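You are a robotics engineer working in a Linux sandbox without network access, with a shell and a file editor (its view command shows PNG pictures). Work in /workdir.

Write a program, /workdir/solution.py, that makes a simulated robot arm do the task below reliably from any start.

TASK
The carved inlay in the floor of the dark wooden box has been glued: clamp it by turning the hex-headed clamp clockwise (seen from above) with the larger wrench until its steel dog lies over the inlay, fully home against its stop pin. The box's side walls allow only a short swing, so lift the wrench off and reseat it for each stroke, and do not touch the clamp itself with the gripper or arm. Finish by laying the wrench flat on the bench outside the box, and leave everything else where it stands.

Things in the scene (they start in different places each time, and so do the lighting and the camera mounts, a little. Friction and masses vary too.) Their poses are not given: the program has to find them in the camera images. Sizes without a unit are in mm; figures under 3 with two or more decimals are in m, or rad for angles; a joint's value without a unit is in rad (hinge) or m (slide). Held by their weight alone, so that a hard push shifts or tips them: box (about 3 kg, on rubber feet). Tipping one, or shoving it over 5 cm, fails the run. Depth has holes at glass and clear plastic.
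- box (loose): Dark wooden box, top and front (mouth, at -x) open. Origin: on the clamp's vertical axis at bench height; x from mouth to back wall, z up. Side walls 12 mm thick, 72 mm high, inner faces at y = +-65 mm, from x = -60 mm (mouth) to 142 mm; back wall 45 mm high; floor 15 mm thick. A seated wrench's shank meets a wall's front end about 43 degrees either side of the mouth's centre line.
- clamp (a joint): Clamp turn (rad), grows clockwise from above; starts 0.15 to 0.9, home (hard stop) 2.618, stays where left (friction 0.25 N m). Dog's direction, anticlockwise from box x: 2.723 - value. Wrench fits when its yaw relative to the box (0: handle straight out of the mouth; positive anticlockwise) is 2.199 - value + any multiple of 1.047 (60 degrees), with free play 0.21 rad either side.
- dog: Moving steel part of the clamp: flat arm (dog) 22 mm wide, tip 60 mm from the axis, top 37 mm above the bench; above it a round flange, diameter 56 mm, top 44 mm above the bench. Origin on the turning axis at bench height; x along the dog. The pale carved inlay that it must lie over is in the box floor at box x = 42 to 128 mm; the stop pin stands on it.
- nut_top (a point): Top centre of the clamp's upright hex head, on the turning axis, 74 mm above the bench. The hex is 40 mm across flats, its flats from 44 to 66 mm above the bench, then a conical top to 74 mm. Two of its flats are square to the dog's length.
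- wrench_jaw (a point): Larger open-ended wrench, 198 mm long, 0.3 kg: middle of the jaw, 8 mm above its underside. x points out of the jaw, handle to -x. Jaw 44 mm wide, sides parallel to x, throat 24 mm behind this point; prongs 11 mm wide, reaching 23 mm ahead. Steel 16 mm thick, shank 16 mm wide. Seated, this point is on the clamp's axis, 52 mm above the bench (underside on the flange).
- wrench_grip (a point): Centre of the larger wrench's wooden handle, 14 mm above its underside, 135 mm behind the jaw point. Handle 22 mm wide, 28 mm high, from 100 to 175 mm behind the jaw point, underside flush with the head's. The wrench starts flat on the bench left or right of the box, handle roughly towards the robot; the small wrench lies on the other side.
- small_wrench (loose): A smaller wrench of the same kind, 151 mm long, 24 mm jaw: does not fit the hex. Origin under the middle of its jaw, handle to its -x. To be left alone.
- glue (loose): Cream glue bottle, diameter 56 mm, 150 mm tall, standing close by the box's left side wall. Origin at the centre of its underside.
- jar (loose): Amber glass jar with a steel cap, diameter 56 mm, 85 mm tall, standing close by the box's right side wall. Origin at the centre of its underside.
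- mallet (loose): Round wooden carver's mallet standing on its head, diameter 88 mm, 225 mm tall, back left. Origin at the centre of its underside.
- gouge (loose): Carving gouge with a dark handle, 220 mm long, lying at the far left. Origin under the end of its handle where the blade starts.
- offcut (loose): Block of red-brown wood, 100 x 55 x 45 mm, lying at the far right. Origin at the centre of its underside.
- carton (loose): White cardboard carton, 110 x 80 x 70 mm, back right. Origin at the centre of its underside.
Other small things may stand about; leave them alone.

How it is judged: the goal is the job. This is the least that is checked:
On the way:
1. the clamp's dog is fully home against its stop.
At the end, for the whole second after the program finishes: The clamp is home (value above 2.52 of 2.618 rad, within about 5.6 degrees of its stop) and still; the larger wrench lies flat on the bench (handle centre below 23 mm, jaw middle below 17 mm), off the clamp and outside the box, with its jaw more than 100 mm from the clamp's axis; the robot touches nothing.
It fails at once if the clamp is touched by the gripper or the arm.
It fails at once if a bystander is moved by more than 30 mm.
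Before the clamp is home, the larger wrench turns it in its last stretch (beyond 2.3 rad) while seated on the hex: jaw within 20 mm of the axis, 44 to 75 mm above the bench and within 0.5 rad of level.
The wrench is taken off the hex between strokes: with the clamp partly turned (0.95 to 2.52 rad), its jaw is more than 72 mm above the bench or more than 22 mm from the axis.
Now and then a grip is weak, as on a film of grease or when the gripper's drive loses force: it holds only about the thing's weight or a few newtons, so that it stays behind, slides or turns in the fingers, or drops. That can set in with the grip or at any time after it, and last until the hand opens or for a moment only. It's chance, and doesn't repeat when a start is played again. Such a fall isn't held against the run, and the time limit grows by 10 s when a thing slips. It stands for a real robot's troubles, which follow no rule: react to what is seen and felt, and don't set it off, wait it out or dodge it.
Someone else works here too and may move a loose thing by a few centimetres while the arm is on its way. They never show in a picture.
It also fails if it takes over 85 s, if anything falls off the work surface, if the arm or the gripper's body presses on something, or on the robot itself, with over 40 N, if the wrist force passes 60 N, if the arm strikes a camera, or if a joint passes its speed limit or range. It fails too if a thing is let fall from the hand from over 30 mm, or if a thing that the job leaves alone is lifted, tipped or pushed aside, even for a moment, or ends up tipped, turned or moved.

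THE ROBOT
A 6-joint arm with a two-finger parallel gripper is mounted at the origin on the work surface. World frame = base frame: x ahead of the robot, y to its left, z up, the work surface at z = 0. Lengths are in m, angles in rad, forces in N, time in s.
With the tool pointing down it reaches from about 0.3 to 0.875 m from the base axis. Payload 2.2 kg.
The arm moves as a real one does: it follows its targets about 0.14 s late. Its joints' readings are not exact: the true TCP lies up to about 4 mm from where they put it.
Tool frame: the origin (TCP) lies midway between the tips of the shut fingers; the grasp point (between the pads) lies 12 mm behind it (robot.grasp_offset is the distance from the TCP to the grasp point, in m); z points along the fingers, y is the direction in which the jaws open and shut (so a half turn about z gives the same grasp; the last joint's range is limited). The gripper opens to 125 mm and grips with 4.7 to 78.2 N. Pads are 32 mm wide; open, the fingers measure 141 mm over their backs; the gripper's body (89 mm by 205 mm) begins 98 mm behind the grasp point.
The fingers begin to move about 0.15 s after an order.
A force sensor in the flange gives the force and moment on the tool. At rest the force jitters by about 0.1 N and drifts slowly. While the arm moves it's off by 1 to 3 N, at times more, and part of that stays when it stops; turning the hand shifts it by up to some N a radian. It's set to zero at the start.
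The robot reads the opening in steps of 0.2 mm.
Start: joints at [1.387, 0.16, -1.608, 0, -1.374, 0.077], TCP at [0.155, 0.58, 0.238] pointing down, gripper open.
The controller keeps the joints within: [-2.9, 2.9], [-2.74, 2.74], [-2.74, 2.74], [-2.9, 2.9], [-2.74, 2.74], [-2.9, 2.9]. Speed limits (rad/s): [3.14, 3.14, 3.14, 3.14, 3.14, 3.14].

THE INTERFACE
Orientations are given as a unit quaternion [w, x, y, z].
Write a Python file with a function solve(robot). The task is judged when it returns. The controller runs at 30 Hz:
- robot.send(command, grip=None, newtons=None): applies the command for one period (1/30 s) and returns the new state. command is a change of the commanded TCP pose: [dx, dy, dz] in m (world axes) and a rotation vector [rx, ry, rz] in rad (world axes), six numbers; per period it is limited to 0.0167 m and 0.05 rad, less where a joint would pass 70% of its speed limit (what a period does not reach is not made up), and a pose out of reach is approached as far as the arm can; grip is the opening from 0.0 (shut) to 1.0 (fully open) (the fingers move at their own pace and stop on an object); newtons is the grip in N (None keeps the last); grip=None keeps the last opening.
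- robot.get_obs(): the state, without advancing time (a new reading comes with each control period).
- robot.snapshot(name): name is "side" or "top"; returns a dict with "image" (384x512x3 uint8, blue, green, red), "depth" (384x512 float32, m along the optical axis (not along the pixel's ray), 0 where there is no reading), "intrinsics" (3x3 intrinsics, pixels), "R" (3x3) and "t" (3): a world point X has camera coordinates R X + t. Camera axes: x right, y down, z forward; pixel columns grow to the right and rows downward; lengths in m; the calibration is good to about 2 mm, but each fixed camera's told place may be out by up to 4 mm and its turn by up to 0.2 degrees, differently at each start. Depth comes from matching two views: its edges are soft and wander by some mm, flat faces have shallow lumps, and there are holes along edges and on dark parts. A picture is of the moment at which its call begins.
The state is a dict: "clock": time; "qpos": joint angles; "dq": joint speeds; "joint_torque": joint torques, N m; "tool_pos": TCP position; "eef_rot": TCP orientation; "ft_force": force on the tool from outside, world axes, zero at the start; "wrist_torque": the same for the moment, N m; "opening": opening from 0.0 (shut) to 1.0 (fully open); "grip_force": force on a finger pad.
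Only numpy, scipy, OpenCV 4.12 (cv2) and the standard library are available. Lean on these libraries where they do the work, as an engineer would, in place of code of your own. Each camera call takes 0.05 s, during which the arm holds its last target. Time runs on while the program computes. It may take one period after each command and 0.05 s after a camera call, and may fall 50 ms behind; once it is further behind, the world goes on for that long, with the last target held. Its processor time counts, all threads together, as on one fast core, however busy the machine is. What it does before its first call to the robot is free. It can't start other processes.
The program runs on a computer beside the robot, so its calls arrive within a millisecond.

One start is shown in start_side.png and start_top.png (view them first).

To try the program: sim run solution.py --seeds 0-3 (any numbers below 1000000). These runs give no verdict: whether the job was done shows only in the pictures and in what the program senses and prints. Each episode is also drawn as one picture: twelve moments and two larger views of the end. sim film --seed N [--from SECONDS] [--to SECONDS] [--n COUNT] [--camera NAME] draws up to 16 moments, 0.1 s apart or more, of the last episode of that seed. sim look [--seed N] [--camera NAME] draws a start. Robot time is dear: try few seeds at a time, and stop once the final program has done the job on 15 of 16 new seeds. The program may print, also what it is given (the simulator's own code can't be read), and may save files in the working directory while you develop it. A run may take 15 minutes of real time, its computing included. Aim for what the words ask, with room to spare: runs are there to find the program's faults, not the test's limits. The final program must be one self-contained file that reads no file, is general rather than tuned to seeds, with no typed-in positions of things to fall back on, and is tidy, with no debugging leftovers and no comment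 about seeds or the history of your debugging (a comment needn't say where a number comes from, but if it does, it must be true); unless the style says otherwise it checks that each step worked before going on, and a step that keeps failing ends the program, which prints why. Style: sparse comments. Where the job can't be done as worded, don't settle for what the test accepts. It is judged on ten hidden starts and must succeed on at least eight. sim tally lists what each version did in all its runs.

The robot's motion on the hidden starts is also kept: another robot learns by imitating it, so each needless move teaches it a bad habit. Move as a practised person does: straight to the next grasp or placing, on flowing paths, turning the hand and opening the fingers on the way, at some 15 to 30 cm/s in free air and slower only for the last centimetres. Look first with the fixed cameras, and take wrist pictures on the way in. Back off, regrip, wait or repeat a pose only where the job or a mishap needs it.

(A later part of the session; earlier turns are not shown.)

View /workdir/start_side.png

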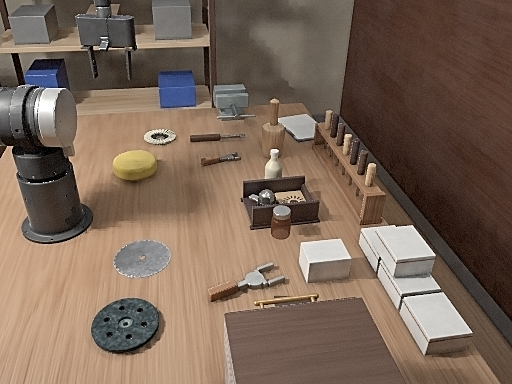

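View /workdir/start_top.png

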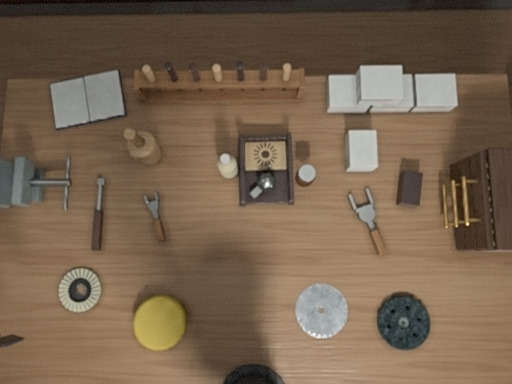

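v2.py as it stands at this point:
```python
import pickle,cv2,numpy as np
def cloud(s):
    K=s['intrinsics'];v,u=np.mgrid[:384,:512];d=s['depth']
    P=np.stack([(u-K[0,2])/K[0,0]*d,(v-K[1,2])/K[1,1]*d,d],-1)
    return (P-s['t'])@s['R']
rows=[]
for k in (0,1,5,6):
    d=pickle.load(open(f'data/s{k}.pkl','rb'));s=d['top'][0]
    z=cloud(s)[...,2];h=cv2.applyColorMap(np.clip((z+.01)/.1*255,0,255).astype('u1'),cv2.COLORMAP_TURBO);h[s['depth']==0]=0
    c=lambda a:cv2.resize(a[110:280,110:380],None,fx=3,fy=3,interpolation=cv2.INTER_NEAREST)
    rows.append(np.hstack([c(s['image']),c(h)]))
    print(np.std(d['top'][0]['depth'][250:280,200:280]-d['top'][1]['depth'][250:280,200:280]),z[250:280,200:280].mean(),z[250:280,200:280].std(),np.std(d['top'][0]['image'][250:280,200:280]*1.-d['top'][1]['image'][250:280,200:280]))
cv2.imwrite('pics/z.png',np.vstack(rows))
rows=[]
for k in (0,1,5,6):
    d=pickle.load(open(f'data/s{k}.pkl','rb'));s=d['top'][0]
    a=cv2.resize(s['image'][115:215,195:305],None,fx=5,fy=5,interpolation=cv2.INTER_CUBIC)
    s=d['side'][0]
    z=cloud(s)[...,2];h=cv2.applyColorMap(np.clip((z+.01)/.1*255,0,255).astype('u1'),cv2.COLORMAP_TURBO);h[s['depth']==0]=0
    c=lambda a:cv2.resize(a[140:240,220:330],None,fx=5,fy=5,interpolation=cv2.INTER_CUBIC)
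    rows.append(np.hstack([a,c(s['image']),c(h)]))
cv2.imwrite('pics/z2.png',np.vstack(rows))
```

```bash
cd /workdir; cat > core.py <<'E'
from collections import deque

import cv2
import numpy as np
from scipy.spatial.transform import Rotation

cv2.setNumThreads(1)
RNG = np.random.default_rng(0)
DT = 1 / 30
span = np.linspace


class GiveUp(Exception):
    pass


# A pose is [x, y, z, yaw, pitch, roll].

def rotation(pose):
    return Rotation.from_euler("ZYX", pose[..., 3:])


def compose(a, b):
    b = np.asarray(b, float)
    turn = rotation(a)
    return np.concatenate([a[..., :3] + turn.apply(b[..., :3]), (turn * rotation(b)).as_euler("ZYX")], -1)


def inverse(a):
    back = rotation(a).inv()
    return np.r_[-back.apply(a[:3]), back.as_euler("ZYX")]


def pose(x=0.0, y=0.0, z=0.0, yaw=0.0, pitch=0.0):
    return np.array([x, y, z, yaw, pitch, 0.0])


def wrap(angle, period=2 * np.pi):
    return (angle + period / 2) % period - period / 2


# Models are written in mm.

def grid(xs, ys, z):
    return np.array([(x, y, z) for x in xs for y in ys], float) / 1000


def ring(radius, z, x=0, angles=span(0, 2 * np.pi, 12, endpoint=False)):
    return np.c_[x + radius * np.cos(angles), radius * np.sin(angles), np.full(len(angles), z)] / 1000


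class Model:
    """Points on the top faces, points in the air beside them, and pairs of points astride the edges."""

    def __init__(self, surface, air, edges):
        self.count = sum(map(len, surface))
        self.points = np.vstack(surface + air)
        self.edges = np.vstack([edges(-1.5), edges(1.5)])


def mirrored(*ys):
    return [sign * y for y in ys for sign in (-1, 1)]


WRENCH = Model(
    [grid(span(-20, 18, 6), mirrored(27.5), 15), grid([-30, -40], span(-20, 20, 5), 16),
     grid([-50, -60], [-13, 0, 13], 16), grid(span(-70, -92, 4), [0], 16),
     grid(span(-106, -169, 8), mirrored(4), 28)],
    [grid(span(-36, 20, 6), mirrored(41), 14), grid(span(-15, 20, 5), mirrored(14), 14),
     grid([-16], mirrored(6), 14), grid([30], mirrored(27), 14), grid([-80, -90], mirrored(16), 14),
     grid([-50, -66], mirrored(32), 14), grid(span(-106, -169, 7), mirrored(19), 22), grid([-183], mirrored(5), 22)],
    lambda d: np.vstack([
        grid(span(-18, 18, 8), mirrored(33 + d, 22 - d), 15), grid([-24 + d], span(-16, 16, 8), 16),
        grid([23 + d], mirrored(26, 29), 15), ring(25 + d, 16, -47, np.array(mirrored(*span(1.6, 2.6, 6)))),
        grid(span(-76, -94, 6), mirrored(8 + d), 16), grid(span(-106, -168, 8), mirrored(11 + d), 26)]))
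BOX = Model(
    [grid(span(-54, 136, 14), mirrored(71), 71), grid([136], span(-50, 50, 6), 44),
     grid([75, 115], span(-40, 40, 3), 25), ring(8, 72), ring(15, 68)],
    [grid(span(-54, 136, 10), mirrored(59, 83), 62), grid([-67, 149], mirrored(71), 62), ring(29, 62)],
    lambda d: np.vstack([
        grid(span(48, 122, 12), mirrored(62 + d), 25), grid([41 - d, 129 + d], mirrored(*span(20, 56, 7)), 25),
        ring(12 + d, 25, 90, span(0, 2 * np.pi, 24, endpoint=False))]))
DOG = Model(
    [grid(span(34, 54, 4), [-5, 0, 5], 36)], [grid(span(38, 54, 4), mirrored(18), 33)],
    lambda d: grid(span(32, 56, 8), mirrored(11 + d), 37))


class View:
    """One picture, with the camera's pose corrected so that the bench is the plane z = 0."""

    def __init__(self, shot, earlier=None):
        self.K = shot["intrinsics"]
        self.colour = np.sqrt(shot["image"].astype(np.float32))
        self.depth = np.where(shot["depth"] > 0, shot["depth"], cv2.medianBlur(shot["depth"], 3))
        if earlier:
            self.R, self.eye = earlier.R, earlier.eye
            return
        self.R, self.eye = shot["R"], -shot["R"].T @ shot["t"]
        points = self.cloud(4)
        points = points[abs(points[:, 2]) < 0.012]
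        terms = np.c_[points[:, :2] - self.eye[:2], np.ones(len(points))]
        near = np.ones(len(points), bool)
        for tolerance in (0.005, 0.003, 0.003):
            plane = np.linalg.lstsq(terms[near], points[near, 2], rcond=None)[0]
            near = abs(terms @ plane - points[:, 2]) < tolerance
        self.R = self.R @ Rotation.from_rotvec([plane[1], -plane[0], 0]).as_matrix()
        self.eye = self.eye - [0, 0, plane[2]]

    def cloud(self, step):
        """World points within the working area."""
        v, u = np.mgrid[:self.depth.shape[0]:step, :self.depth.shape[1]:step].reshape(2, -1)
        rays = np.c_[u, v, np.ones(len(u))] @ np.linalg.inv(self.K).T
        p = (rays * self.depth[v, u, None]) @ self.R + self.eye
        return p[(self.depth[v, u] > 0) & (p[:, 0] > 0.1) & (p[:, 0] < 0.85) & (abs(p[:, 1]) < 0.55)]

    def project(self, poses, points):
        lens = self.K @ self.R
        maps = np.dstack([lens @ rotation(poses).as_matrix(), (poses[:, :3] - self.eye) @ lens.T])
        q = maps.reshape(-1, 4).astype(np.float32) @ np.c_[points, np.ones(len(points))].T.astype(np.float32)
        q = q.reshape(len(poses), 3, -1)
        return q[:, 0] / q[:, 2], q[:, 1] / q[:, 2], q[:, 2]

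    def shape_score(self, model, poses):
        """1.5 for a perfect match in depth; hidden points count for nothing."""
        u, v, z = self.project(poses, model.points)
        seen = cv2.remap(self.depth, u, v, cv2.INTER_NEAREST)
        behind = (z - seen) * 1000
        return (np.interp(behind[:, :model.count], [-14, -2, 2, 12], [-1, 1, 1, 0]).mean(1)
                + np.interp(behind[:, model.count:], [-12, 0, 15, 40], [0.5, -0.5, -0.5, 0]).mean(1))

    def edge_score(self, model, poses):
        u, v, _ = self.project(poses, model.edges)
        inner, outer = np.split(cv2.remap(self.colour, u, v, cv2.INTER_LINEAR), 2, axis=1)
        return np.tanh(np.linalg.norm(inner - outer, axis=2) / 4).mean(1)

    def fit(self, model, guess, spread):
        """Match depth first, then depth and the sharper colour edges together."""
        spread = np.array(spread, float)
        best = climb(lambda p: self.shape_score(model, p), guess, spread, 4)
        fine = np.minimum(spread, [0.0015, 0.0015, 0.0015, 0.015 if model is not DOG else 0.05, 0.015, 0.015])
        best = climb(lambda p: self.shape_score(model, p) + 3 * self.edge_score(model, p), best, fine, 5)
        return best, self.shape_score(model, best[None])[0]


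def climb(score, start, spread, rounds, count=100):
    elite = np.atleast_2d(start)
    for i in range(rounds):
        trials = elite[RNG.integers(len(elite), size=count)] + RNG.normal(size=(count, 6)) * spread * 0.6 ** i
        trials[:len(elite)] = elite
        elite = trials[np.argsort(-score(trials))[:6]]
    return elite[0] if np.ptp(elite[:, 3]) > 0.2 else elite.mean(0)


def search(view, model, anchor, heights, yaws):
    """Try the model's anchor point on every point seen at that height."""
    points = view.cloud(2)
    points = points[(points[:, 2] > heights[0]) & (points[:, 2] < heights[1])]
    trials = np.zeros((len(points), len(yaws), 6))
    trials[..., :2] = points[:, None, :2] - anchor * np.c_[np.cos(yaws), np.sin(yaws)]
    trials[..., 3] = yaws
    trials = trials.reshape(-1, 6)
    scores = np.concatenate([view.shape_score(model, trials[i:i + 4000]) for i in range(0, len(trials), 4000)])
    return view.fit(model, trials[scores.argmax()], [0.004, 0.004, 0, 0.05, 0, 0])


def read_clamp(view, box):
    values = span(0, 2.75, 80)
    trials = box + np.outer(2.723 - values, pose(yaw=1))
    dog, score = view.fit(DOG, trials[view.shape_score(DOG, trials).argmax()], pose(yaw=0.05))
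    return 2.723 - (dog[3] - box[3]), score
E
cat > t1.py <<'E'
from core import *
import pickle,time
for k in range(12):
    d=pickle.load(open(f'data/s{k}.pkl','rb'));o=[]
    for i in range(3):
        t=time.time();V=View(d['top'][i])
        b,sb=search(V,BOX,0,(.066,.08),span(-.6,.6,9));w,sw=search(V,WRENCH,-.135,(.022,.034),span(-.8,.8,13))
        t1=time.time();v,sv=read_clamp(V,b);V.fit(WRENCH,w,[.01,.01,0,.05,0,0]);t2=time.time()
        o.append([*b[[0,1,3]],*w[[0,1,3]],v])
    print(k,np.mean(o,0).round(3),(np.ptp(o,axis=0)*1000).round(1),np.round([sb,sw,sv,t1-t,t2-t1],3))
E
python3 t1.py
cat > exp_body.py <<'E'
import pickle
DOWN=Rotation.from_rotvec([np.pi,0,0])
class Arm:
    def __init__(s,r):
        s.r=r;s.o=r.get_obs();s.cmd=s.hand();s.tgt=s.cmd.copy();s.q=deque([s.cmd]*9,9);s.w=np.hanning(11)[1:-1];s.w/=s.w.sum();s.log=[];s.tag='';s.shots=[];s.off=np.zeros(6)
    def hand(s):
        return np.r_[s.o['tool_pos'],(Rotation.from_quat(s.o['eef_rot'],scalar_first=True)*DOWN).as_euler('ZYX')]
    def tick(s,t=None,**k):
        if t is not None:s.tgt=t
        s.q.append(s.tgt);c=s.w@np.array(s.q)+s.off
        s.o=s.r.send(np.r_[c[:3]-s.cmd[:3],(rotation(c)*rotation(s.cmd).inv()).as_rotvec()],**k);s.cmd=c
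        s.log.append(dict(s.o,cmd=c,hand=s.hand(),tag=s.tag))
    def go(s,g,v,w=1.2,f=None):
        a=s.tgt;n=int(max(np.linalg.norm(g[:3]-a[:3])/v,abs(g[3:]-a[3:]).max()/w)/DT)+1
        for i in range(n):s.tick(a+(g-a)*(i+1)/n)
    def wait(s,t,**k):
        for i in range(int(t/DT)):s.tick(**k)
    def shot(s):
        d={n:s.r.snapshot(n) for n in('top','side')};d.update(tag=s.tag,hand=s.hand());s.shots.append(d);return d
def solve(r):
    A=Arm(r)
    try: run(A)
    finally: pickle.dump((A.log,A.shots),open('data/log.pkl','wb'))
def run(A):
    V=View(A.shot()['top'])
    b,_=search(V,BOX,0,(.066,.08),span(-.6,.6,9));w,_=search(V,WRENCH,-.135,(.022,.034),span(-.8,.8,13));v,_=read_clamp(V,b)
    print(b,w,v)
    G=pose(-.13,0,.008);g=compose(w,G)
    A.tag='app';A.tick(grip=.6);A.go(g+pose(z=.09),.28);A.wait(.5);A.shot();A.go(g,.12);A.wait(.5);A.shot()
    A.tag='close';A.wait(1,grip=0,newtons=78)
    A.tag='lift';A.go(g+pose(z=.085),.15);A.wait(.6);A.shot()
    psi=wrap(2.199-v-.15,1.047)+.15
    at=lambda psi,z,back=0:compose(compose(b,pose(z=z,yaw=psi)),G+pose(-back))
    A.tag='carry';p=at(0,.085,.11);A.go(np.r_[p[0],g[1]*.8,p[2:]],.22);A.go(p,.22);A.go(at(psi,.085,.002),.2);A.wait(.6);d=A.shot()
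    V2=View(d['top'],V);b,sb=V2.fit(BOX,b,[.004,.004,0,.02,0,0]);wp=compose(A.hand(),inverse(G));w2,sw=V2.fit(WRENCH,wp,[.004,.004,.003,.02,.02,0])
    print('box',b,sb,'pred',wp,'seen',w2,sw)
    G=G.copy();dxy=w2[:2]-wp[:2];b[:2]-=dxy;b[:2]-=(A.hand()-A.cmd)[:2]
    A.tag='down';f0=A.o['ft_force'];z=.085
    while z>.038 and abs(A.o['ft_force'][2]-f0[2])<3: z-=.0005;A.tick(at(psi,z,.002))
    z+=.005;A.go(at(psi,z,.002),.1);A.wait(.6);A.shot();print(z)
    A.tag='turn';f0=A.o['ft_force']
    for p in np.arange(psi,-.63,-.015):
        f=A.o['ft_force']-f0;A.off[:2]+=f[:2]*.0003*DT;A.tick(at(p,z,.002))
        if np.linalg.norm(f)>25:break
    A.wait(.6);A.shot();print(A.off)
    A.tag='up';A.go(at(p+.08,z,.002),.1);A.go(at(p+.08,.085,.002),.08);A.wait(.6);A.shot()
    A.tag='out';A.go(at(p+.08,.085,.16),.2);A.wait(.5)
    A.tag='weak';A.wait(1.2,newtons=15);A.shot();A.wait(1.2,newtons=5);A.shot()
E
cat core.py exp_body.py > exp.py; sim run exp.py --seeds 2
cat > plot.py <<'E'
import pickle,sys,numpy as np
np.set_printoptions(precision=2,suppress=True,linewidth=220)
L,S=pickle.load(open('data/log.pkl','rb'))
for l in L[::3]:
    print('%5.2f %-6s'%(l['clock'],l['tag']),(l['cmd'][:4]*1000).round(0),((l['hand']-l['cmd'])*1000).round(1),l['ft_force'].round(1),l['wrist_torque'],'%.1f %.0f'%(l['opening']*125,l['grip_force']))
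E
python3 plot.py
```

```text
0 [ 0.642 -0.025 -0.244  0.596  0.31   0.032  0.762] [ 0.9  0.1  0.7  0.6  0.3  6.9 24.9] [1.234 1.403 1.468 0.041 0.007]
1 [ 0.631  0.053  0.206  0.535 -0.287  0.034  0.36 ] [ 0.9  1.3 12.9  0.6  0.5  5.7 24.9] [1.147 1.387 1.379 0.046 0.007]
2 [ 0.618 -0.02  -0.213  0.579 -0.3   -0.179  0.607] [ 0.6  0.3  1.9  0.9  0.2  9.6 12.8] [1.257 1.326 1.385 0.035 0.007]
3 [ 0.605 -0.028  0.031  0.563  0.304  0.181  0.213] [ 0.7  0.1  4.4  0.5  0.2  2.2 16.4] [1.281 1.392 1.481 0.046 0.007]
4 [ 0.657  0.    -0.206  0.558  0.322  0.293  0.633] [ 0.2  0.6  6.8  1.1  1.4  8.5 25.6] [1.236 1.376 1.372 0.038 0.007]
5 [ 0.651  0.033 -0.106  0.56   0.299 -0.363  0.22 ] [ 0.6  1.5 16.   1.9  0.6  2.9 38.2] [1.298 1.431 1.363 0.04  0.007]
6 [ 0.631 -0.015 -0.062  0.541 -0.328  0.148  0.905] [ 0.3  0.7  5.   1.4  0.8  5.9 13.3] [1.059 1.339 1.403 0.046 0.007]
7 [ 0.635  0.043 -0.134  0.561 -0.318  0.243  0.376] [ 1.5  0.7  9.5  0.6  0.7  8.3 24.3] [1.276 1.37  1.456 0.047 0.007]
8 [ 0.621  0.051  0.143  0.56   0.299 -0.306  0.805] [ 0.3  1.6 10.   0.6  0.5  8.3 24.9] [1.26  1.384 1.323 0.047 0.007]
9 [ 0.66  -0.021  0.128  0.566 -0.304 -0.382  0.687] [0.9 0.9 6.7 1.6 0.6 2.8 4. ] [1.332 1.341 1.467 0.036 0.007]
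10 [ 0.662 -0.036 -0.174  0.545  0.312 -0.057  0.551] [ 1.1  0.6  5.6  1.7  1.1  3.1 20.9] [1.28  1.348 1.225 0.043 0.007]
11 [ 0.605  0.001 -0.232  0.593  0.279  0.351  0.279] [0.1 0.4 5.6 0.9 1.4 5.3 8.8] [1.263 1.316 1.442 0.039 0.007]
seed 2: ran (22.5 s)
  peaks (forces smoothed over 0.04 s; joint_speed as a share of its limit): {'wrist_N': 8.16, 'joint_speed': 0.55}; upsets: ['wrench was moved 19 mm at 3.5 s']
  printed:
    [ 0.61788636 -0.02024677  0.         -0.21361767  0.          0.        ] [ 0.5796637  -0.299707    0.         -0.17983856  0.          0.        ] 0.5991488069266491
    box [ 0.61800958 -0.02105048  0.         -0.20492834  0.          0.        ] 0.7268466818900335 pred [ 0.61714556 -0.01564744  0.09217571  0.34004148 -0.00974379 -0.00183172] seen [ 0.62622244 -0.01130238  0.08049861  0.32396633 -0.01740311 -0.00183172] 0.2936783084604475
    0.06799999999999999
    [-0.00020192  0.00101077  0.          0.          0.          0.        ]
seed 2 drawn, picture: /workdir/pics/film_15_2.png
1 run
 0.13 app    [ 153.  575.  233. 1310.] [ 0. -0.  0. -0. -0. -0.] [-0.  -0.3 -0.2] [-0.    0.01 -0.01] 125.1 0
 0.23 app    [ 154.  572.  232. 1305.] [-0.9  2.8  0.5  4.9 -0.   0. ] [ 0.  -0.3 -0.5] [ 0.   -0.02 -0.01] 125.1 0
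 0.33 app    [ 159.  556.  230. 1278.] [-5.9 17.4  3.9 27.9 -2.8  0.5] [-0.9  1.  -0.4] [ 0.15  0.08 -0.01] 112.0 0
 0.43 app    [ 168.  531.  226. 1234.] [-9.8 32.2  7.9 50.4 -6.9 -0.1] [-0.5  1.5 -0.8] [0.19 0.05 0.01] 86.2 0
 0.53 app    [ 177.  505.  222. 1188.] [-11.1  36.    9.2  58.3  -6.1  -0.5] [ 0.1 -0.3  0.5] [ 0.03  0.01 -0.01] 76.3 0
 0.63 app    [ 186.  479.  218. 1142.] [-11.2  36.6   9.9  60.2  -6.3  -0.7] [-1.   1.1 -0.6] [-0.01  0.02  0.  ] 75.2 0
 0.73 app    [ 195.  453.  214. 1097.] [-11.2  36.7  10.4  60.5  -7.   -0.7] [-0.  -1.  -0.3] [-0.01 -0.   -0.03] 75.0 0
 0.83 app    [ 205.  427.  209. 1051.] [-11.2  36.8  10.6  60.6  -7.5  -0.6] [-0.7 -1.4  0.8] [-0.   -0.03 -0.02] 75.0 0
 0.93 app    [ 214.  401.  205. 1006.] [-11.2  36.9  10.8  60.6  -8.1  -0.6] [-0.7 -1.5 -0.2] [-0.   -0.01 -0.02] 75.0 0
 1.03 app    [223. 375. 201. 960.] [-11.2  37.   10.9  60.7  -8.5  -0.5] [ 0.3 -0.9  0.8] [-0.01 -0.01  0.  ] 75.0 0
 1.13 app    [232. 349. 197. 914.] [-11.2  37.1  11.   60.8  -9.   -0.5] [ 0.  -1.9  1.2] [-0.01 -0.   -0.02] 75.0 0
 1.23 app    [241. 323. 193. 869.] [-11.3  37.3  11.1  60.9  -9.4  -0.4] [-1.4 -1.1  0.4] [-0.03 -0.01 -0.01] 75.0 0
 1.33 app    [250. 297. 189. 823.] [-11.1  37.8  11.2  60.1 -10.7  -0.1] [ 0.2 -1.6 -1.7] [-0.02  0.   -0.01] 75.0 0
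 1.43 app    [260. 271. 185. 778.] [-10.8  38.4  11.2  60.2 -12.6   0.2] [ 0.  -1.4 -1.3] [-0.01 -0.    0.01] 75.0 0
 1.53 app    [269. 245. 181. 732.] [-10.7  38.7  11.3  60.3 -13.4   0.3] [ 0.1 -0.1 -1.7] [-0.05 -0.01 -0.01] 75.0 0
 1.63 app    [278. 219. 176. 686.] [-10.6  38.8  11.2  60.4 -13.7   0.3] [-0.3 -1.6 -0.6] [-0.01 -0.01 -0.02] 75.0 0
 1.73 app    [287. 193. 172. 641.] [-10.5  39.   11.3  60.5 -14.1   0.3] [-0.9 -0.5 -0.4] [-0.04  0.   -0.01] 75.0 0
 1.83 app    [296. 167. 168. 595.] [-10.5  39.1  11.3  60.4 -14.3   0.2] [ 0.6 -0.8 -1.1] [ 0.01  0.02 -0.01] 75.0 0
 1.93 app    [305. 140. 164. 550.] [-10.8  38.9  11.3  60.5 -13.1  -0.1] [-2.4 -0.5 -0.5] [-0.04 -0.   -0.01] 75.0 0
 2.03 app    [314. 114. 160. 504.] [-11.1  38.8  11.2  60.4 -12.2  -0.3] [-0.6  0.1 -0.4] [-0.02  0.01 -0.  ] 75.0 0
 2.13 app    [324.  88. 156. 458.] [-11.   38.9  11.3  60.2 -12.5  -0.6] [-0.8 -0.2 -0.5] [-0.02 -0.01 -0.03] 75.0 0
 2.23 app    [333.  62. 152. 413.] [-10.9  39.   11.6  60.1 -13.2  -0.8] [-1.6  0.6 -0.6] [-0.05  0.03 -0.03] 75.0 0
 2.33 app    [342.  36. 148. 367.] [-10.6  39.2  11.9  59.9 -14.2  -1.2] [ 0.  -0.5 -0.6] [-0.03  0.01 -0.01] 75.0 0
 2.43 app    [351.  10. 143. 322.] [-11.9  38.9  10.7  59.7 -11.6  -1.2] [-2.  -0.7 -0.6] [-0.02  0.03 -0.02] 75.0 0
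 2.53 app    [360. -16. 139. 276.] [-12.5  38.9  10.2  59.6 -10.3  -1.4] [-1.  -0.7  0. ] [-0.01  0.   -0.03] 75.0 0
 2.63 app    [369. -42. 135. 231.] [-12.4  39.   10.4  59.5 -10.4  -1.7] [-0.8 -1.9  0.2] [-0.02  0.01 -0.  ] 75.0 0
 2.73 app    [379. -68. 131. 185.] [-12.5  39.1  10.5  59.4 -10.   -1.8] [ 0.3  0.2 -2. ] [-0.02 -0.01 -0.01] 75.0 0
 2.83 app    [388. -94. 127. 139.] [-12.6  39.3  10.6  59.4  -9.5  -2. ] [-2.4 -0.  -1.7] [-0.01 -0.01 -0.03] 75.0 0
 2.93 app    [ 397. -120.  123.   94.] [-12.7  39.4  10.6  59.4  -9.   -2. ] [-1.7  0.3 -0.6] [-0.01 -0.01 -0.02] 75.0 0
 3.03 app    [ 406. -146.  119.   48.] [-12.8  39.6  10.6  59.4  -8.7  -1.9] [-0.7 -1.2  0.7] [-0.   -0.01 -0.03] 75.0 0
 3.13 app    [ 415. -172.  115.    3.] [-12.9  39.8  10.6  59.3  -8.2  -1.7] [-0.7 -0.7  1. ] [-0.05  0.01 -0.01] 75.0 0
 3.23 app    [ 424. -198.  110.  -43.] [-13.   40.   10.6  59.3  -7.8  -1.6] [-1.  -3.3 -0.4] [-0.02 -0.02 -0.01] 75.0 0
 3.33 app    [ 433. -224.  106.  -89.] [-13.   40.3  10.6  59.4  -7.3  -1.4] [-0.4 -2.1  0.1] [-0.02  0.01 -0.02] 75.0 0
 3.43 app    [ 443. -250.  102. -134.] [-13.   40.2  10.5  59.4  -6.9  -1.3] [-2.2  0.2  0.1] [-0.02  0.   -0.03] 75.0 0
 3.53 app    [ 450. -270.   99. -169.] [-11.   34.5   9.4  50.   -6.6  -1.4] [ 0.1 -0.7  0.4] [-0.08 -0.05 -0.03] 75.0 0
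 3.63 app    [ 452. -276.   98. -180.] [-6.  19.1  6.5 23.7 -6.5 -1.7] [-1.  -2.9 -0.2] [-0.23 -0.1  -0.03] 75.0 0
 3.73 app    [ 452. -276.   98. -180.] [-2.9  9.1  4.4  6.  -5.6 -1.2] [-1.8 -2.4 -0.6] [-0.17 -0.04 -0.05] 75.0 0
 3.83 app    [ 452. -276.   98. -180.] [-0.6  6.8  5.   2.3 -7.8 -1.1] [-2.1 -0.5  0.6] [-0.04 -0.03 -0.03] 75.0 0
 4.03 app    [ 452. -276.   98. -180.] [  1.5   6.    6.1   1.9 -10.7  -1.6] [-1.  -1.2 -0.2] [-0.02 -0.   -0.  ] 75.0 0
 4.13 app    [ 452. -276.   95. -180.] [  1.9   5.8   8.7   1.9 -10.9  -1.7] [-1.5 -1.2  0.7] [-0.02  0.01 -0.01] 75.0 0
 4.23 app    [ 452. -276.   86. -180.] [  3.    5.1  16.    1.6 -12.8  -2.2] [-2.1 -0.4  1.1] [-0.    0.05 -0.02] 75.0 0
 4.33 app    [ 452. -276.   75. -180.] [  4.8   3.9  21.6   1.3 -16.2  -3.3] [ 0.5 -1.2  1.3] [-0.05 -0.04  0.01] 75.0 0
 4.43 app    [ 452. -276.   63. -180.] [  2.8   4.7  20.9   0.8 -11.9  -2. ] [-2.2 -0.5  0.2] [-0.04  0.02 -0.03] 75.0 0
 4.53 app    [ 452. -276.   51. -180.] [ 1.8  5.  20.1  0.5 -9.7 -1.4] [-2.8 -1.1  1.2] [-0.04  0.   -0.02] 75.0 0
 4.63 app    [ 452. -276.   39. -180.] [  1.9   5.   20.3   0.2 -10.1  -1.3] [-1.4 -1.   1.1] [-0.03  0.   -0.  ] 75.0 0
 4.73 app    [ 452. -276.   28. -180.] [  2.    4.9  20.4   0.2 -10.3  -1.5] [-0.4 -1.   1.3] [-0.02  0.   -0.02] 75.0 0
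 4.83 app    [ 452. -276.   16. -180.] [  2.    4.9  20.    0.2 -10.4  -1.5] [-0.8 -0.7  0.5] [-0.03 -0.01 -0.03] 75.0 0
 4.93 app    [ 452. -276.    9. -180.] [ 1.8  5.  15.6  0.1 -9.9 -1.4] [-2.2 -0.9 -0.6] [-0.03 -0.02 -0.02] 75.0 0
 5.03 app    [ 452. -276.    8. -180.] [ 0.9  5.4  8.5  0.  -8.1 -0.8] [-2.1 -0.7 -2. ] [-0.03  0.03 -0.  ] 75.0 0
 5.13 app    [ 452. -276.    8. -180.] [ 1.3  5.2  5.9  0.  -9.  -1.1] [-1.7 -1.4 -0.4] [-0.02 -0.01 -0.02] 75.0 0
 5.23 app    [ 452. -276.    8. -180.] [  2.3   4.7   6.2   0.2 -11.3  -1.9] [-1.7 -1.2  0.7] [-0.03 -0.02 -0.02] 75.0 0
 5.43 close  [ 452. -276.    8. -180.] [  2.3   4.7   6.1   0.4 -11.4  -1.9] [-2.  -0.6  1. ] [-0.04 -0.03 -0.03] 75.0 0
 5.53 close  [ 452. -276.    8. -180.] [  2.2   4.9   6.    0.3 -11.1  -1.6] [-2.4 -0.7  0.4] [-0.01  0.01 -0.03] 74.0 0
 5.63 close  [ 452. -276.    8. -180.] [  2.3   4.8   6.1   0.3 -11.5  -1.7] [-2.2 -0.9  0.6] [-0.03 -0.01 -0.03] 53.8 0
 5.73 close  [ 452. -276.    8. -180.] [  2.3   4.8   6.    0.3 -11.6  -1.8] [-1.3 -1.7  0.9] [-0.11 -0.01 -0.02] 27.1 0
 5.83 close  [ 452. -276.    8. -180.] [  2.5   5.2   6.    0.3 -11.9  -1.2] [-1.4  0.2  1.6] [ 0.06  0.01 -0.04] 21.6 78
 5.93 close  [ 452. -276.    8. -180.] [  2.5   4.9   6.    0.6 -11.8  -1.5] [-2.1 -1.   3. ] [-0.    0.09 -0.  ] 21.6 78
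 6.03 close  [ 452. -276.    8. -180.] [  2.5   4.9   6.    0.6 -11.7  -1.4] [-2.1 -0.4  3.8] [ 0.08  0.11 -0.01] 21.6 78
 6.13 close  [ 452. -276.    8. -180.] [  2.4   4.9   6.    0.6 -11.6  -1.4] [-2.  -0.3  4.2] [ 0.12  0.11 -0.01] 21.6 78
 6.23 close  [ 452. -276.    8. -180.] [  2.5   4.9   6.    0.6 -11.6  -1.4] [-2.  -0.3  5. ] [ 0.16  0.1  -0.01] 21.6 78
 6.33 close  [ 452. -276.    8. -180.] [  2.5   4.9   6.    0.6 -11.7  -1.5] [-1.7 -0.4  5.7] [ 0.18  0.07 -0.02] 21.6 78
 6.43 lift   [ 452. -276.    9. -180.] [  2.5   4.9   5.5   0.6 -11.6  -1.4] [-1.7 -0.5  5.8] [ 0.16  0.06 -0.02] 21.6 78
 6.53 lift   [ 452. -276.   14. -180.] [  2.5   4.9  -0.3   0.6 -11.7  -1.5] [-1.3 -0.6  4.6] [0.12 0.03 0.  ] 21.6 78
 6.63 lift   [ 452. -276.   27. -180.] [ -0.9   6.5 -11.3   0.1  -5.1   0.7] [-2.4 -1.7 -4.5] [0.01 0.27 0.  ] 21.6 78
 6.73 lift   [ 452. -276.   41. -180.] [ -2.9   7.7 -15.7   0.2  -1.1   2. ] [-1.  -0.2 -5.3] [ 0.1   0.34 -0.01] 21.6 78
 6.83 lift   [ 452. -276.   55. -180.] [  0.7   5.9 -13.7   0.4  -8.7  -0.3] [-0.3 -1.5 -2.4] [-0.01  0.14 -0.03] 21.6 78
 6.93 lift   [ 452. -276.   69. -180.] [  2.1   5.2 -12.3   0.2 -11.7  -1.1] [-1.1 -0.8 -1.7] [-0.01  0.16 -0.04] 21.6 78
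 7.03 lift   [ 452. -276.   83. -180.] [  1.8   5.4 -11.9   0.1 -10.9  -0.7] [-2.  -0.2 -3. ] [ 0.03  0.2  -0.01] 21.6 78
 7.13 lift   [ 452. -276.   91. -180.] [  2.1   5.1  -6.6   0.3 -11.4  -1.4] [-0.2 -0.5 -2.1] [ 0.01  0.23 -0.02] 21.6 78
 7.23 lift   [ 452. -276.   93. -180.] [  3.1   4.4   2.2   0.5 -13.8  -2.4] [-1.8 -1.6 -1.4] [ 0.    0.16 -0.02] 21.6 78
 7.33 lift   [ 452. -276.   93. -180.] [  2.6   4.7   5.2   0.5 -12.7  -2. ] [-1.5 -0.6 -3.1] [ 0.01  0.17 -0.03] 21.6 78
 7.43 lift   [ 452. -276.   93. -180.] [ 1.3  5.4  4.8  0.3 -9.2 -0.9] [-1.5 -0.8 -3.2] [ 0.04  0.26 -0.01] 21.6 78
 7.53 lift   [ 452. -276.   93. -180.] [  1.7   5.2   5.2   0.3 -10.1  -1.2] [-0.9 -1.4 -2.6] [-0.02  0.14 -0.01] 21.6 78
 7.73 carry  [ 451. -276.   93. -180.] [ 2.2  4.7  5.1  0.6 -9.9 -1.2] [-1.3 -1.2 -3.3] [ 0.02  0.19 -0.02] 21.6 78
 7.83 carry  [ 444. -270.   93. -184.] [  9.   -0.9   5.6   2.8 -10.7  -1.4] [-1.  -1.7 -3.6] [ 0.04  0.21 -0.01] 21.6 78
 7.93 carry  [ 429. -258.   93. -191.] [ 19.5 -10.5   7.    5.6 -12.9  -3.2] [-0.2 -3.8 -1.8] [-0.27 -0.04 -0.01] 21.6 78
 8.03 carry  [ 412. -244.   93. -200.] [ 22.3 -12.9   6.4   8.1  -9.4  -1.7] [-1.4 -0.4 -3.4] [-0.01  0.18 -0.01] 21.6 78
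 8.13 carry  [ 395. -230.   93. -208.] [ 22.6 -13.7   6.9   8.8  -9.8  -1.6] [-1.3 -0.9 -2.6] [ 0.03  0.19 -0.02] 21.6 78
 8.23 carry  [ 385. -213.   93. -213.] [ 17.3 -16.9   7.3   5.4 -12.1  -2.1] [-3.  -1.3 -2.3] [-0.04  0.32 -0.04] 21.6 78
 8.33 carry  [ 383. -192.   93. -214.] [  7.6 -21.5   7.6  -0.4 -12.8  -2.5] [-2.8 -1.9 -2.3] [-0.08  0.43 -0.02] 21.6 78
 8.43 carry  [ 383. -171.   93. -214.] [  3.6 -23.6   7.7  -2.7 -14.   -2.2] [-1.5 -2.3 -3.6] [-0.    0.3  -0.02] 21.6 78
 8.53 carry  [ 383. -149.   93. -214.] [  3.2 -24.    7.8  -2.6 -15.1  -1.9] [-0.2 -0.7 -2.6] [ 0.01  0.23 -0.01] 21.6 78
 8.63 carry  [ 383. -128.   93. -214.] [  3.2 -23.9   7.7  -2.2 -15.2  -1.5] [-0.4 -2.1 -3.5] [0.03 0.22 0.01] 21.6 78
 8.73 carry  [ 383. -106.   93. -214.] [  3.3 -23.8   7.7  -2.  -15.3  -1.2] [ 0.2 -1.5 -4.6] [ 0.02  0.23 -0.  ] 21.6 78
 8.83 carry  [ 383.  -84.   93. -214.] [  3.3 -23.7   7.7  -1.8 -15.4  -0.9] [-2.2 -1.9 -2.2] [ 0.01  0.22 -0.02] 21.6 78
 8.93 carry  [ 383.  -63.   93. -214.] [  3.4 -23.7   7.7  -1.8 -15.6  -0.7] [-1.8 -0.3 -3.6] [ 0.02  0.21 -0.03] 21.6 78
 9.03 carry  [ 383.  -41.   93. -214.] [  3.5 -23.6   7.8  -1.8 -15.6  -0.4] [-2.3 -0.6 -3.8] [ 0.02  0.21 -0.03] 21.6 78
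 9.13 carry  [ 383.  -20.   93. -214.] [  3.5 -23.5   7.8  -1.7 -15.6  -0. ] [-1.9 -2.5 -3.9] [ 0.04  0.21 -0.03] 21.6 78
 9.23 carry  [ 383.    2.   93. -214.] [  3.6 -23.4   7.8  -1.7 -15.5   0.4] [-0.6  0.  -3.7] [ 0.02  0.21 -0.01] 21.6 78
 9.33 carry  [ 385.   20.   93. -205.] [  2.  -19.6   7.7  -9.  -15.4   0.8] [-0.4 -0.9 -2.9] [ 0.07  0.24 -0.  ] 21.6 78
 9.43 carry  [ 394.   21.   93. -161.] [ -7.2  -2.2   7.3 -40.2 -13.1   1.2] [-1.7  2.4 -1.9] [ 0.35  0.39 -0.  ] 21.6 78
 9.53 carry  [408.   9.  93. -88.] [-16.1  15.    6.7 -73.2 -10.3  -0.3] [-3.3  0.6 -3.3] [ 0.3   0.38 -0.01] 21.6 78
 9.63 carry  [423.  -4.  93. -13.] [-17.7  21.4   6.9 -86.9 -11.6  -1.3] [-1.3 -1.1 -3.1] [0.14 0.23 0.  ] 21.6 78
 9.73 carry  [438. -17.  93.  63.] [-18.3  22.    6.7 -92.7 -10.7  -2.8] [-1.2 -1.6 -3.9] [ 0.03  0.23 -0.02] 21.6 78
 9.83 carry  [453. -30.  93. 138.] [-18.5  21.6   6.5 -95.1  -9.9  -3.5] [-0.4 -0.6 -3.7] [-0.03  0.22 -0.02] 21.6 78
 9.93 carry  [468. -43.  93. 214.] [-18.6  21.6   6.4 -96.   -9.2  -3.4] [-1.4 -2.  -3.1] [-0.06  0.2  -0.03] 21.6 78
10.03 carry  [483. -55.  93. 286.] [-18.2  21.1   6.2 -93.7  -8.6  -3.2] [-1.6  0.3 -2.1] [-0.08  0.19 -0.02] 21.6 78
10.13 carry  [492. -63.  93. 331.] [-12.6  16.1   6.1 -68.5  -8.5  -3.4] [-0.1 -2.6 -2.7] [-0.12  0.1  -0.  ] 21.6 78
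10.23 carry  [493. -64.  93. 339.] [ -3.7   8.1   5.8 -29.6  -8.7  -4. ] [-0.3 -3.3 -2.8] [-0.23  0.01 -0.04] 21.6 78
10.33 carry  [493. -64.  93. 339.] [-0.2  4.8  5.5 -9.  -8.1 -3.1] [-0.  -1.6 -3.2] [-0.19  0.13 -0.02] 21.6 78
10.43 carry  [493. -64.  93. 339.] [ 0.5  5.   5.5 -1.7 -8.6 -1.8] [-0.9 -1.3 -2.9] [-0.07  0.19 -0.03] 21.6 78
10.53 carry  [493. -64.  93. 339.] [ 1.   5.1  5.9  0.5 -9.5 -1.8] [-1.3 -1.3 -3.1] [-0.09  0.19 -0.02] 21.6 78
10.73 down   [493. -65.  93. 340.] [  2.5   6.3   5.9   0.5 -10.4  -1.7] [-0.7 -0.8 -3.2] [-0.1   0.21 -0.01] 21.6 78
10.83 down   [488. -71.  92. 344.] [  7.4  11.3   6.5  -2.1 -11.1  -1.5] [-0.9 -1.  -3. ] [ 0.05  0.19 -0.01] 21.6 78
10.93 down   [484. -75.  91. 348.] [  8.6  11.    7.9  -2.6 -12.7  -2.4] [-0.1 -1.2 -2.6] [-0.06  0.14 -0.01] 21.6 78
11.03 down   [484. -76.  90. 348.] [ 3.4  6.4  7.7 -1.9 -9.9 -1.6] [-1.9 -2.1 -3. ] [-0.2   0.33 -0.02] 21.6 78
11.13 down   [484. -76.  88. 348.] [  2.2   4.9   7.7  -1.  -10.5  -1.8] [-0.8 -0.7 -2.7] [-0.12  0.22 -0.02] 21.6 78
11.23 down   [484. -76.  86. 348.] [  2.6   4.8   8.4   0.  -12.1  -2.4] [-1.1 -0.8 -2.2] [-0.08  0.2  -0.03] 21.6 78
11.33 down   [484. -76.  85. 348.] [  2.7   4.8   8.4   0.1 -12.3  -2.4] [-1.1 -1.8 -2.7] [-0.11  0.2  -0.01] 21.6 78
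11.43 down   [484. -76.  83. 348.] [  2.1   4.9   7.9   0.2 -11.2  -1.8] [-1.1 -0.9 -2.6] [-0.1   0.2  -0.01] 21.6 78
11.53 down   [484. -76.  82. 348.] [  2.1   4.9   7.7   0.2 -11.   -1.6] [-0.7 -1.2 -3.2] [-0.1   0.22 -0.01] 21.6 78
11.63 down   [484. -76.  80. 348.] [  2.    4.9   7.6   0.3 -10.8  -1.6] [-0.9 -0.5 -3.3] [-0.11  0.21 -0.02] 21.6 78
11.73 down   [484. -76.  79. 348.] [  2.    4.9   7.6   0.2 -10.7  -1.5] [-0.4 -1.  -2.7] [-0.11  0.22 -0.01] 21.6 78
11.83 down   [484. -76.  77. 348.] [  1.9   4.9   7.6   0.2 -10.7  -1.5] [-0.2 -1.3 -2.1] [-0.11  0.19 -0.02] 21.6 78
11.93 down   [484. -76.  76. 348.] [  1.9   4.9   7.6   0.2 -10.7  -1.6] [-0.7 -1.  -2. ] [-0.1   0.18 -0.01] 21.6 78
12.03 down   [484. -76.  74. 348.] [  1.8   4.8   7.6   0.2 -10.4  -1.5] [-0.6 -1.8 -1.7] [-0.1   0.26  0.01] 21.6 78
12.13 down   [484. -76.  73. 348.] [ 1.6  4.7  7.9  0.3 -9.6 -1.5] [-3.1 -1.6  0.2] [-0.16  0.46 -0.02] 21.6 78
12.23 down   [484. -76.  72. 348.] [ 1.3  4.5  7.3  0.7 -8.9 -1.5] [-4.9 -2.8  4.7] [-0.2   0.7   0.03] 21.6 78
12.33 down   [484. -76.  75. 348.] [ 1.2  4.3  4.5 -0.1 -8.6 -1.7] [-5.8 -3.6  5.5] [-0.4   0.72 -0.06] 21.6 78
12.43 down   [484. -76.  76. 348.] [ 1.3  4.3  3.2  0.  -8.9 -1.7] [-5.9 -3.7  5. ] [-0.36  0.72 -0.05] 21.6 78
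12.53 down   [484. -76.  76. 348.] [ 1.2  4.4  3.9 -0.3 -9.2 -1.8] [-4.  -3.4  2.1] [-0.44  0.62 -0.09] 21.6 78
12.63 down   [484. -76.  76. 348.] [ 1.1  4.5  4.1 -0.3 -9.3 -1.7] [-3.5 -3.5  1. ] [-0.41  0.49 -0.11] 21.6 78
12.73 down   [484. -76.  76. 348.] [ 1.   4.6  4.2 -0.1 -9.1 -1.4] [-2.7 -3.1  0.3] [-0.38  0.46 -0.1 ] 21.6 78
12.93 turn   [484. -76.  76. 348.] [ 1.   4.9  4.8  0.2 -9.2 -0.8] [-3.4 -2.8 -0.9] [-0.3   0.6  -0.05] 21.6 78
13.03 turn   [484. -75.  76. 343.] [ 1.5  4.4  5.   5.3 -9.6 -0.8] [-2.9 -1.9 -1.7] [-0.23  0.63 -0.03] 21.6 78
13.13 turn   [482. -72.  76. 316.] [  2.7   1.5   5.3  25.7 -10.2  -0.9] [-3.4 -2.  -1.5] [-0.19  0.63  0.01] 21.6 78
13.23 turn   [481. -66.  76. 273.] [  5.2  -1.4   6.6  45.8 -12.8  -1.8] [-2.7 -2.3 -1.1] [-0.28  0.57 -0.02] 21.6 78
13.33 turn   [479. -60.  76. 228.] [  5.7  -2.1   7.   53.6 -13.8  -1.4] [-2.3 -2.6 -1.7] [-0.3   0.46 -0.08] 21.6 78
13.43 turn   [478. -55.  76. 183.] [  5.4  -2.    7.   56.2 -13.8  -0.5] [-3.2 -2.1 -1.4] [-0.24  0.45 -0.07] 21.6 78
13.53 turn   [477. -49.  76. 138.] [  5.   -2.    7.1  57.1 -13.7  -0.3] [-2.8 -1.4 -1. ] [-0.22  0.44 -0.06] 21.6 78
13.63 turn   [476. -43.  76.  93.] [  4.6  -1.9   7.1  57.2 -13.6   0.1] [-2.1 -2.2 -0.7] [-0.22  0.42 -0.06] 21.6 78
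13.73 turn   [476. -37.  76.  48.] [  4.2  -1.9   7.1  57.3 -13.4   0.3] [-2.7 -2.  -1.7] [-0.19  0.42 -0.06] 21.6 78
13.83 turn   [476. -31.  76.   3.] [  3.8  -1.8   7.   57.4 -13.2   0.6] [-2.5 -2.4 -1.7] [-0.16  0.44 -0.07] 21.6 78
13.93 turn   [476. -25.  76. -42.] [  3.5  -1.8   7.1  57.4 -13.1   0.8] [-2.2 -1.3 -1.6] [-0.15  0.45 -0.06] 21.6 78
14.03 turn   [476. -19.  76. -87.] [  3.   -1.7   7.1  57.2 -12.9   0.9] [-2.8 -1.7 -1.2] [-0.16  0.49 -0.07] 21.6 78
14.13 turn   [ 477.  -13.   76. -132.] [  2.7  -1.6   7.1  57.3 -12.9   1.2] [-2.1 -1.  -0.3] [-0.13  0.48 -0.07] 21.6 78
14.23 turn   [ 478.   -7.   76. -177.] [  2.1  -1.5   7.1  57.6 -13.3   1.6] [-2.4 -1.1 -2.4] [-0.03  0.32 -0.03] 21.6 78
14.33 turn   [ 479.   -1.   76. -222.] [  0.9  -1.4   6.5  57.8 -12.1   1.7] [-1.8 -0.6 -3. ] [ 0.    0.31 -0.03] 21.6 78
14.43 turn   [ 481.    5.   76. -267.] [  0.3  -1.3   6.3  57.5 -11.6   1.7] [-3.1 -1.7 -2.6] [ 0.    0.37 -0.06] 21.6 78
14.53 turn   [ 482.   10.   76. -312.] [ -0.   -1.2   6.3  57.4 -11.5   1.8] [-3.9 -1.4 -2.8] [-0.01  0.42 -0.07] 21.6 78
14.63 turn   [ 484.   16.   76. -357.] [ -0.3  -1.1   6.3  57.3 -11.4   2. ] [-3.4 -0.8 -0.9] [ 0.01  0.48 -0.07] 21.6 78
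14.73 turn   [ 487.   22.   76. -402.] [ -0.6  -0.9   6.3  57.1 -11.2   2.1] [-3.7 -0.4 -0.7] [ 0.01  0.54 -0.07] 21.6 78
14.83 turn   [ 489.   27.   76. -447.] [ -0.9  -0.7   6.3  57.1 -11.    2.2] [-4.6 -0.8 -1. ] [ 0.03  0.51 -0.09] 21.6 78
14.93 turn   [ 492.   32.   76. -492.] [ -1.3  -0.5   6.3  57.1 -10.7   2.3] [-4.4 -0.4 -1.8] [ 0.05  0.53 -0.08] 21.6 78
15.03 turn   [ 494.   38.   76. -537.] [ -1.6  -0.4   6.3  57.  -10.3   2.3] [-4.7 -0.8 -0.5] [ 0.05  0.55 -0.1 ] 21.6 78
15.13 turn   [ 498.   43.   76. -582.] [-1.9 -0.1  6.3 57.  -9.9  2.3] [-4.4 -0.   0. ] [ 0.09  0.55 -0.1 ] 21.6 78
15.23 turn   [ 501.   48.   76. -627.] [-2.3  0.2  6.3 57.1 -9.7  2.4] [-3.5 -0.4  0.2] [ 0.16  0.57 -0.05] 21.6 78
15.33 turn   [ 504.   52.   76. -672.] [-2.5  0.5  6.3 57.3 -9.4  2.6] [-4.6  0.9 -0.1] [ 0.23  0.54 -0.05] 21.6 78
15.43 turn   [ 508.   57.   76. -717.] [-2.7  0.8  6.3 57.5 -9.2  2.8] [-4.6  0.4  0.1] [ 0.26  0.53 -0.04] 21.6 78
15.53 turn   [ 512.   62.   76. -762.] [-2.9  1.2  6.3 57.7 -9.   2.9] [-5.   0.4 -0.5] [ 0.32  0.48 -0.04] 21.6 78
15.63 turn   [ 516.   65.   76. -802.] [-2.6  2.1  6.4 53.2 -8.9  3.2] [-4.6  1.   0.1] [ 0.38  0.46 -0.02] 21.6 78
15.73 turn   [ 518.   67.   76. -820.] [-0.6  4.4  6.3 32.4 -8.6  3.2] [-4.1  1.6  0.9] [ 0.38  0.48 -0.05] 21.6 78
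15.83 turn   [ 518.   67.   76. -822.] [ 1.4  6.4  6.2 11.7 -8.6  2.8] [-4.5  2.8  0.7] [ 0.5   0.51 -0.01] 21.6 78
15.93 turn   [ 518.   67.   76. -822.] [ 2.   6.9  6.1  4.7 -8.8  2. ] [-5.   4.1  1.7] [0.88 0.5  0.1 ] 21.6 78
16.03 turn   [ 518.   67.   76. -822.] [ 2.2  6.8  6.1  2.7 -9.2  1.7] [-5.3  4.4  2.6] [1.07 0.51 0.2 ] 21.6 78
16.13 turn   [ 518.   67.   76. -822.] [ 2.2  6.8  6.1  2.  -9.2  1.7] [-5.3  4.6  2.3] [1.11 0.5  0.19] 21.6 78
16.33 up     [ 517.   67.   76. -816.] [ 2.9  7.4  6.2 -4.7 -9.2  1.8] [-5.1  4.8  2.5] [1.11 0.49 0.19] 21.6 78
16.43 up     [ 514.   63.   76. -782.] [  5.6  10.2   5.9 -31.9  -9.2   1. ] [-5.3  4.   1.6] [ 0.74  0.69 -0.03] 21.6 78
16.53 up     [ 511.   60.   79. -749.] [  6.4  11.    3.1 -38.1  -9.6  -0.1] [-4.8  2.   0. ] [0.63 0.59 0.01] 21.6 78
16.63 up     [ 510.   60.   86. -742.] [  4.3   7.9  -1.5 -17.3 -10.9  -0.8] [-2.6 -0.6 -3.7] [ 0.1   0.18 -0.01] 21.6 78
16.73 up     [ 510.   60.   91. -742.] [  2.7   5.8  -1.7  -4.4 -11.3  -1.6] [-2.8 -1.1 -3. ] [ 0.12  0.17 -0.03] 21.6 78
16.83 up     [ 510.   60.   93. -742.] [  1.7   5.1   1.7  -0.5 -11.   -2.1] [-2.5 -0.8 -2.5] [ 0.11  0.19 -0.03] 21.6 78
16.93 up     [ 510.   60.   93. -742.] [  2.    5.    4.6   0.7 -11.6  -1.5] [-2.3 -1.1 -1.7] [ 0.1   0.12 -0.  ] 21.6 78
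17.03 up     [ 510.   60.   93. -742.] [  1.9   4.8   5.2   0.9 -11.2  -2. ] [-1.5 -0.9 -4.1] [ 0.12  0.12 -0.  ] 21.6 78
17.13 up     [ 510.   60.   93. -742.] [  1.5   4.7   5.1   0.8 -10.6  -2.7] [-2.1 -0.6 -3.6] [ 0.12  0.16 -0.02] 21.6 78
17.33 out    [ 510.   60.   93. -742.] [  2.    4.8   5.4   0.6 -10.8  -2. ] [-2.3 -0.2 -3.3] [ 0.11  0.13 -0.02] 21.6 78
17.43 out    [ 507.   63.   93. -742.] [  5.3   1.6   5.5   0.4 -10.7  -1.8] [-2.3 -0.6 -4. ] [ 0.1   0.16 -0.02] 21.6 78
17.53 out    [ 496.   73.   93. -742.] [ 15.8  -7.    6.9  -3.  -13.1   0.6] [ 0.7 -1.6 -2.2] [-0.1  -0.15 -0.02] 21.6 78
17.63 out    [ 481.   86.   93. -742.] [ 20.3 -11.7   6.6  -3.5 -11.8  -0.4] [-1.5 -2.1 -1.9] [ 0.01  0.04 -0.02] 21.6 78
17.73 out    [ 467.  100.   93. -742.] [ 20.2 -12.2   6.2  -1.3 -10.4  -1.6] [-2.3 -1.  -4.1] [ 0.11  0.17 -0.02] 21.6 78
17.83 out    [ 452.  113.   93. -742.] [ 20.6 -11.7   6.5   0.1 -10.7  -0.6] [-1.4 -0.4 -2.7] [0.12 0.14 0.01] 21.6 78
17.93 out    [ 438.  126.   93. -742.] [ 21.  -11.3   6.7   0.7 -11.1   0.7] [-2.5 -1.5 -3.3] [ 0.13  0.11 -0.02] 21.6 78
18.03 out    [ 423.  140.   93. -742.] [ 20.9 -11.2   6.8   0.9 -11.    0.9] [-2.3 -1.9 -1.8] [ 0.1   0.16 -0.02] 21.6 78
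18.13 out    [ 409.  153.   93. -742.] [ 20.8 -11.1   6.9   0.8 -10.9   1.3] [-1.4 -0.1 -2.5] [ 0.11  0.15 -0.02] 21.6 78
18.23 out    [ 397.  163.   93. -742.] [ 17.5  -8.    6.9   1.2 -10.6   1.5] [-1.2 -0.2 -2.8] [ 0.15  0.2  -0.03] 21.6 78
18.33 out    [ 394.  166.   93. -742.] [  8.9  -0.2   7.    3.3 -10.2   1.7] [-2.4  0.4 -3.1] [ 0.27  0.32 -0.  ] 21.6 78
18.43 out    [ 394.  166.   93. -742.] [  3.6   4.8   6.9   3.6 -10.3   1.8] [-2.7  0.4 -2.2] [0.22 0.24 0.01] 21.6 78
18.53 out    [ 394.  166.   93. -742.] [  2.5   5.5   6.4   1.3 -10.2   0.9] [-1.9 -0.3 -3.8] [ 0.12  0.14 -0.01] 21.6 78
18.63 weak   [ 394.  166.   93. -742.] [  2.5   5.3   6.4   0.2 -10.6   0.5] [-2.1 -0.3 -3.5] [0.17 0.16 0.03] 21.8 15
18.73 weak   [ 394.  166.   93. -742.] [  2.4   5.1   6.2  -0.3 -10.7  -0.1] [-1.6 -0.5 -3.2] [ 0.08  0.14 -0.01] 21.8 15
18.83 weak   [ 394.  166.   93. -742.] [  2.4   5.1   6.   -0.3 -10.7  -0.5] [-1.7 -0.2 -2.8] [ 0.1   0.13 -0.02] 21.8 15
18.93 weak   [ 394.  166.   93. -742.] [  2.1   4.9   5.8  -0.3 -10.6  -1.1] [-1.8 -0.2 -2.7] [ 0.11  0.15 -0.02] 21.8 15
19.03 weak   [ 394.  166.   93. -742.] [  2.    4.8   5.6  -0.3 -10.5  -1.4] [-2.2  0.1 -2.9] [ 0.11  0.15 -0.04] 21.8 15
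19.13 weak   [ 394.  166.   93. -742.] [  2.    4.8   5.6  -0.2 -10.5  -1.4] [-2.1  0.2 -3. ] [ 0.12  0.14 -0.03] 21.8 15
19.23 weak   [ 394.  166.   93. -742.] [  2.    4.8   5.6  -0.3 -10.5  -1.4] [-1.9  0.2 -3.2] [ 0.11  0.12 -0.03] 21.8 15
19.33 weak   [ 394.  166.   93. -742.] [  1.9   4.7   5.6  -0.1 -10.6  -1.8] [-1.9 -0.  -3.1] [ 0.1   0.13 -0.01] 21.8 15
19.43 weak   [ 394.  166.   93. -742.] [  1.9   4.8   5.7   0.3 -10.6  -1.7] [-1.9  0.  -3.1] [ 0.13  0.12 -0.01] 21.8 15
19.53 weak   [ 394.  166.   93. -742.] [  1.8   4.9   5.6   0.4 -10.6  -1.9] [-1.9 -0.1 -3.3] [ 0.11  0.15 -0.02] 21.8 15
19.63 weak   [ 394.  166.   93. -742.] [  1.9   4.9   5.7   0.5 -10.7  -1.8] [-2.1 -0.1 -3. ] [ 0.12  0.13 -0.03] 21.8 15
19.73 weak   [ 394.  166.   93. -742.] [  1.8   4.9   5.6   0.5 -10.6  -1.9] [-2.2 -0.4 -3.1] [ 0.13  0.13 -0.04] 21.8 15
19.93 weak   [ 394.  166.   93. -742.] [  2.    4.8   5.7   0.7 -11.   -1.9] [-1.8 -0.8 -2.2] [-0.06  0.01 -0.01] 22.1 5
20.03 weak   [ 394.  166.   93. -742.] [  2.4   4.6   5.9   1.  -12.   -1.5] [-1.2 -0.9 -2.7] [-0.17 -0.21 -0.01] 22.1 5
20.13 weak   [ 394.  166.   93. -742.] [  2.1   4.6   5.9   0.8 -11.4  -2.2] [-2.6 -1.5 -1.4] [-0.12  0.11 -0.04] 21.8 5
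20.23 weak   [ 394.  166.   93. -742.] [  2.    4.8   5.8   1.2 -11.3  -2.1] [-2.3  0.3 -2.1] [0.07 0.01 0.01] 21.8 5
20.33 weak   [ 394.  166.   93. -742.] [  2.1   4.7   5.8   1.1 -11.5  -2. ] [-2.1 -0.8 -2. ] [-0.05 -0.03 -0.02] 21.8 5
20.43 weak   [ 394.  166.   93. -742.] [  2.1   4.7   5.9   1.1 -11.6  -2. ] [-2.2 -0.8 -2. ] [-0.03 -0.02 -0.03] 21.8 5
20.53 weak   [ 394.  166.   93. -742.] [  2.1   4.7   5.8   1.1 -11.5  -2. ] [-2.  -0.7 -2.4] [-0.02 -0.04 -0.01] 21.8 5
20.63 weak   [ 394.  166.   93. -742.] [  2.1   4.7   5.8   1.1 -11.5  -2. ] [-2.3 -0.5 -2.1] [-0.03 -0.04 -0.01] 21.8 5
20.73 weak   [ 394.  166.   93. -742.] [  2.1   4.7   5.8   1.1 -11.5  -2. ] [-2.3 -0.8 -2.4] [-0.03 -0.01 -0.03] 21.8 5
20.83 weak   [ 394.  166.   93. -742.] [  2.1   4.7   5.8   1.1 -11.5  -2. ] [-2.2 -0.7 -2.4] [-0.02 -0.01  0.  ] 21.8 5
20.93 weak   [ 394.  166.   93. -742.] [  2.1   4.7   5.8   1.1 -11.5  -2.1] [-2.  -0.5 -2.3] [-0.03 -0.03 -0.02] 21.8 5
21.03 weak   [ 394.  166.   93. -742.] [  2.1   4.7   5.8   1.  -11.5  -2. ] [-2.1 -0.4 -2.5] [-0.04 -0.01 -0.01] 21.8 5
```

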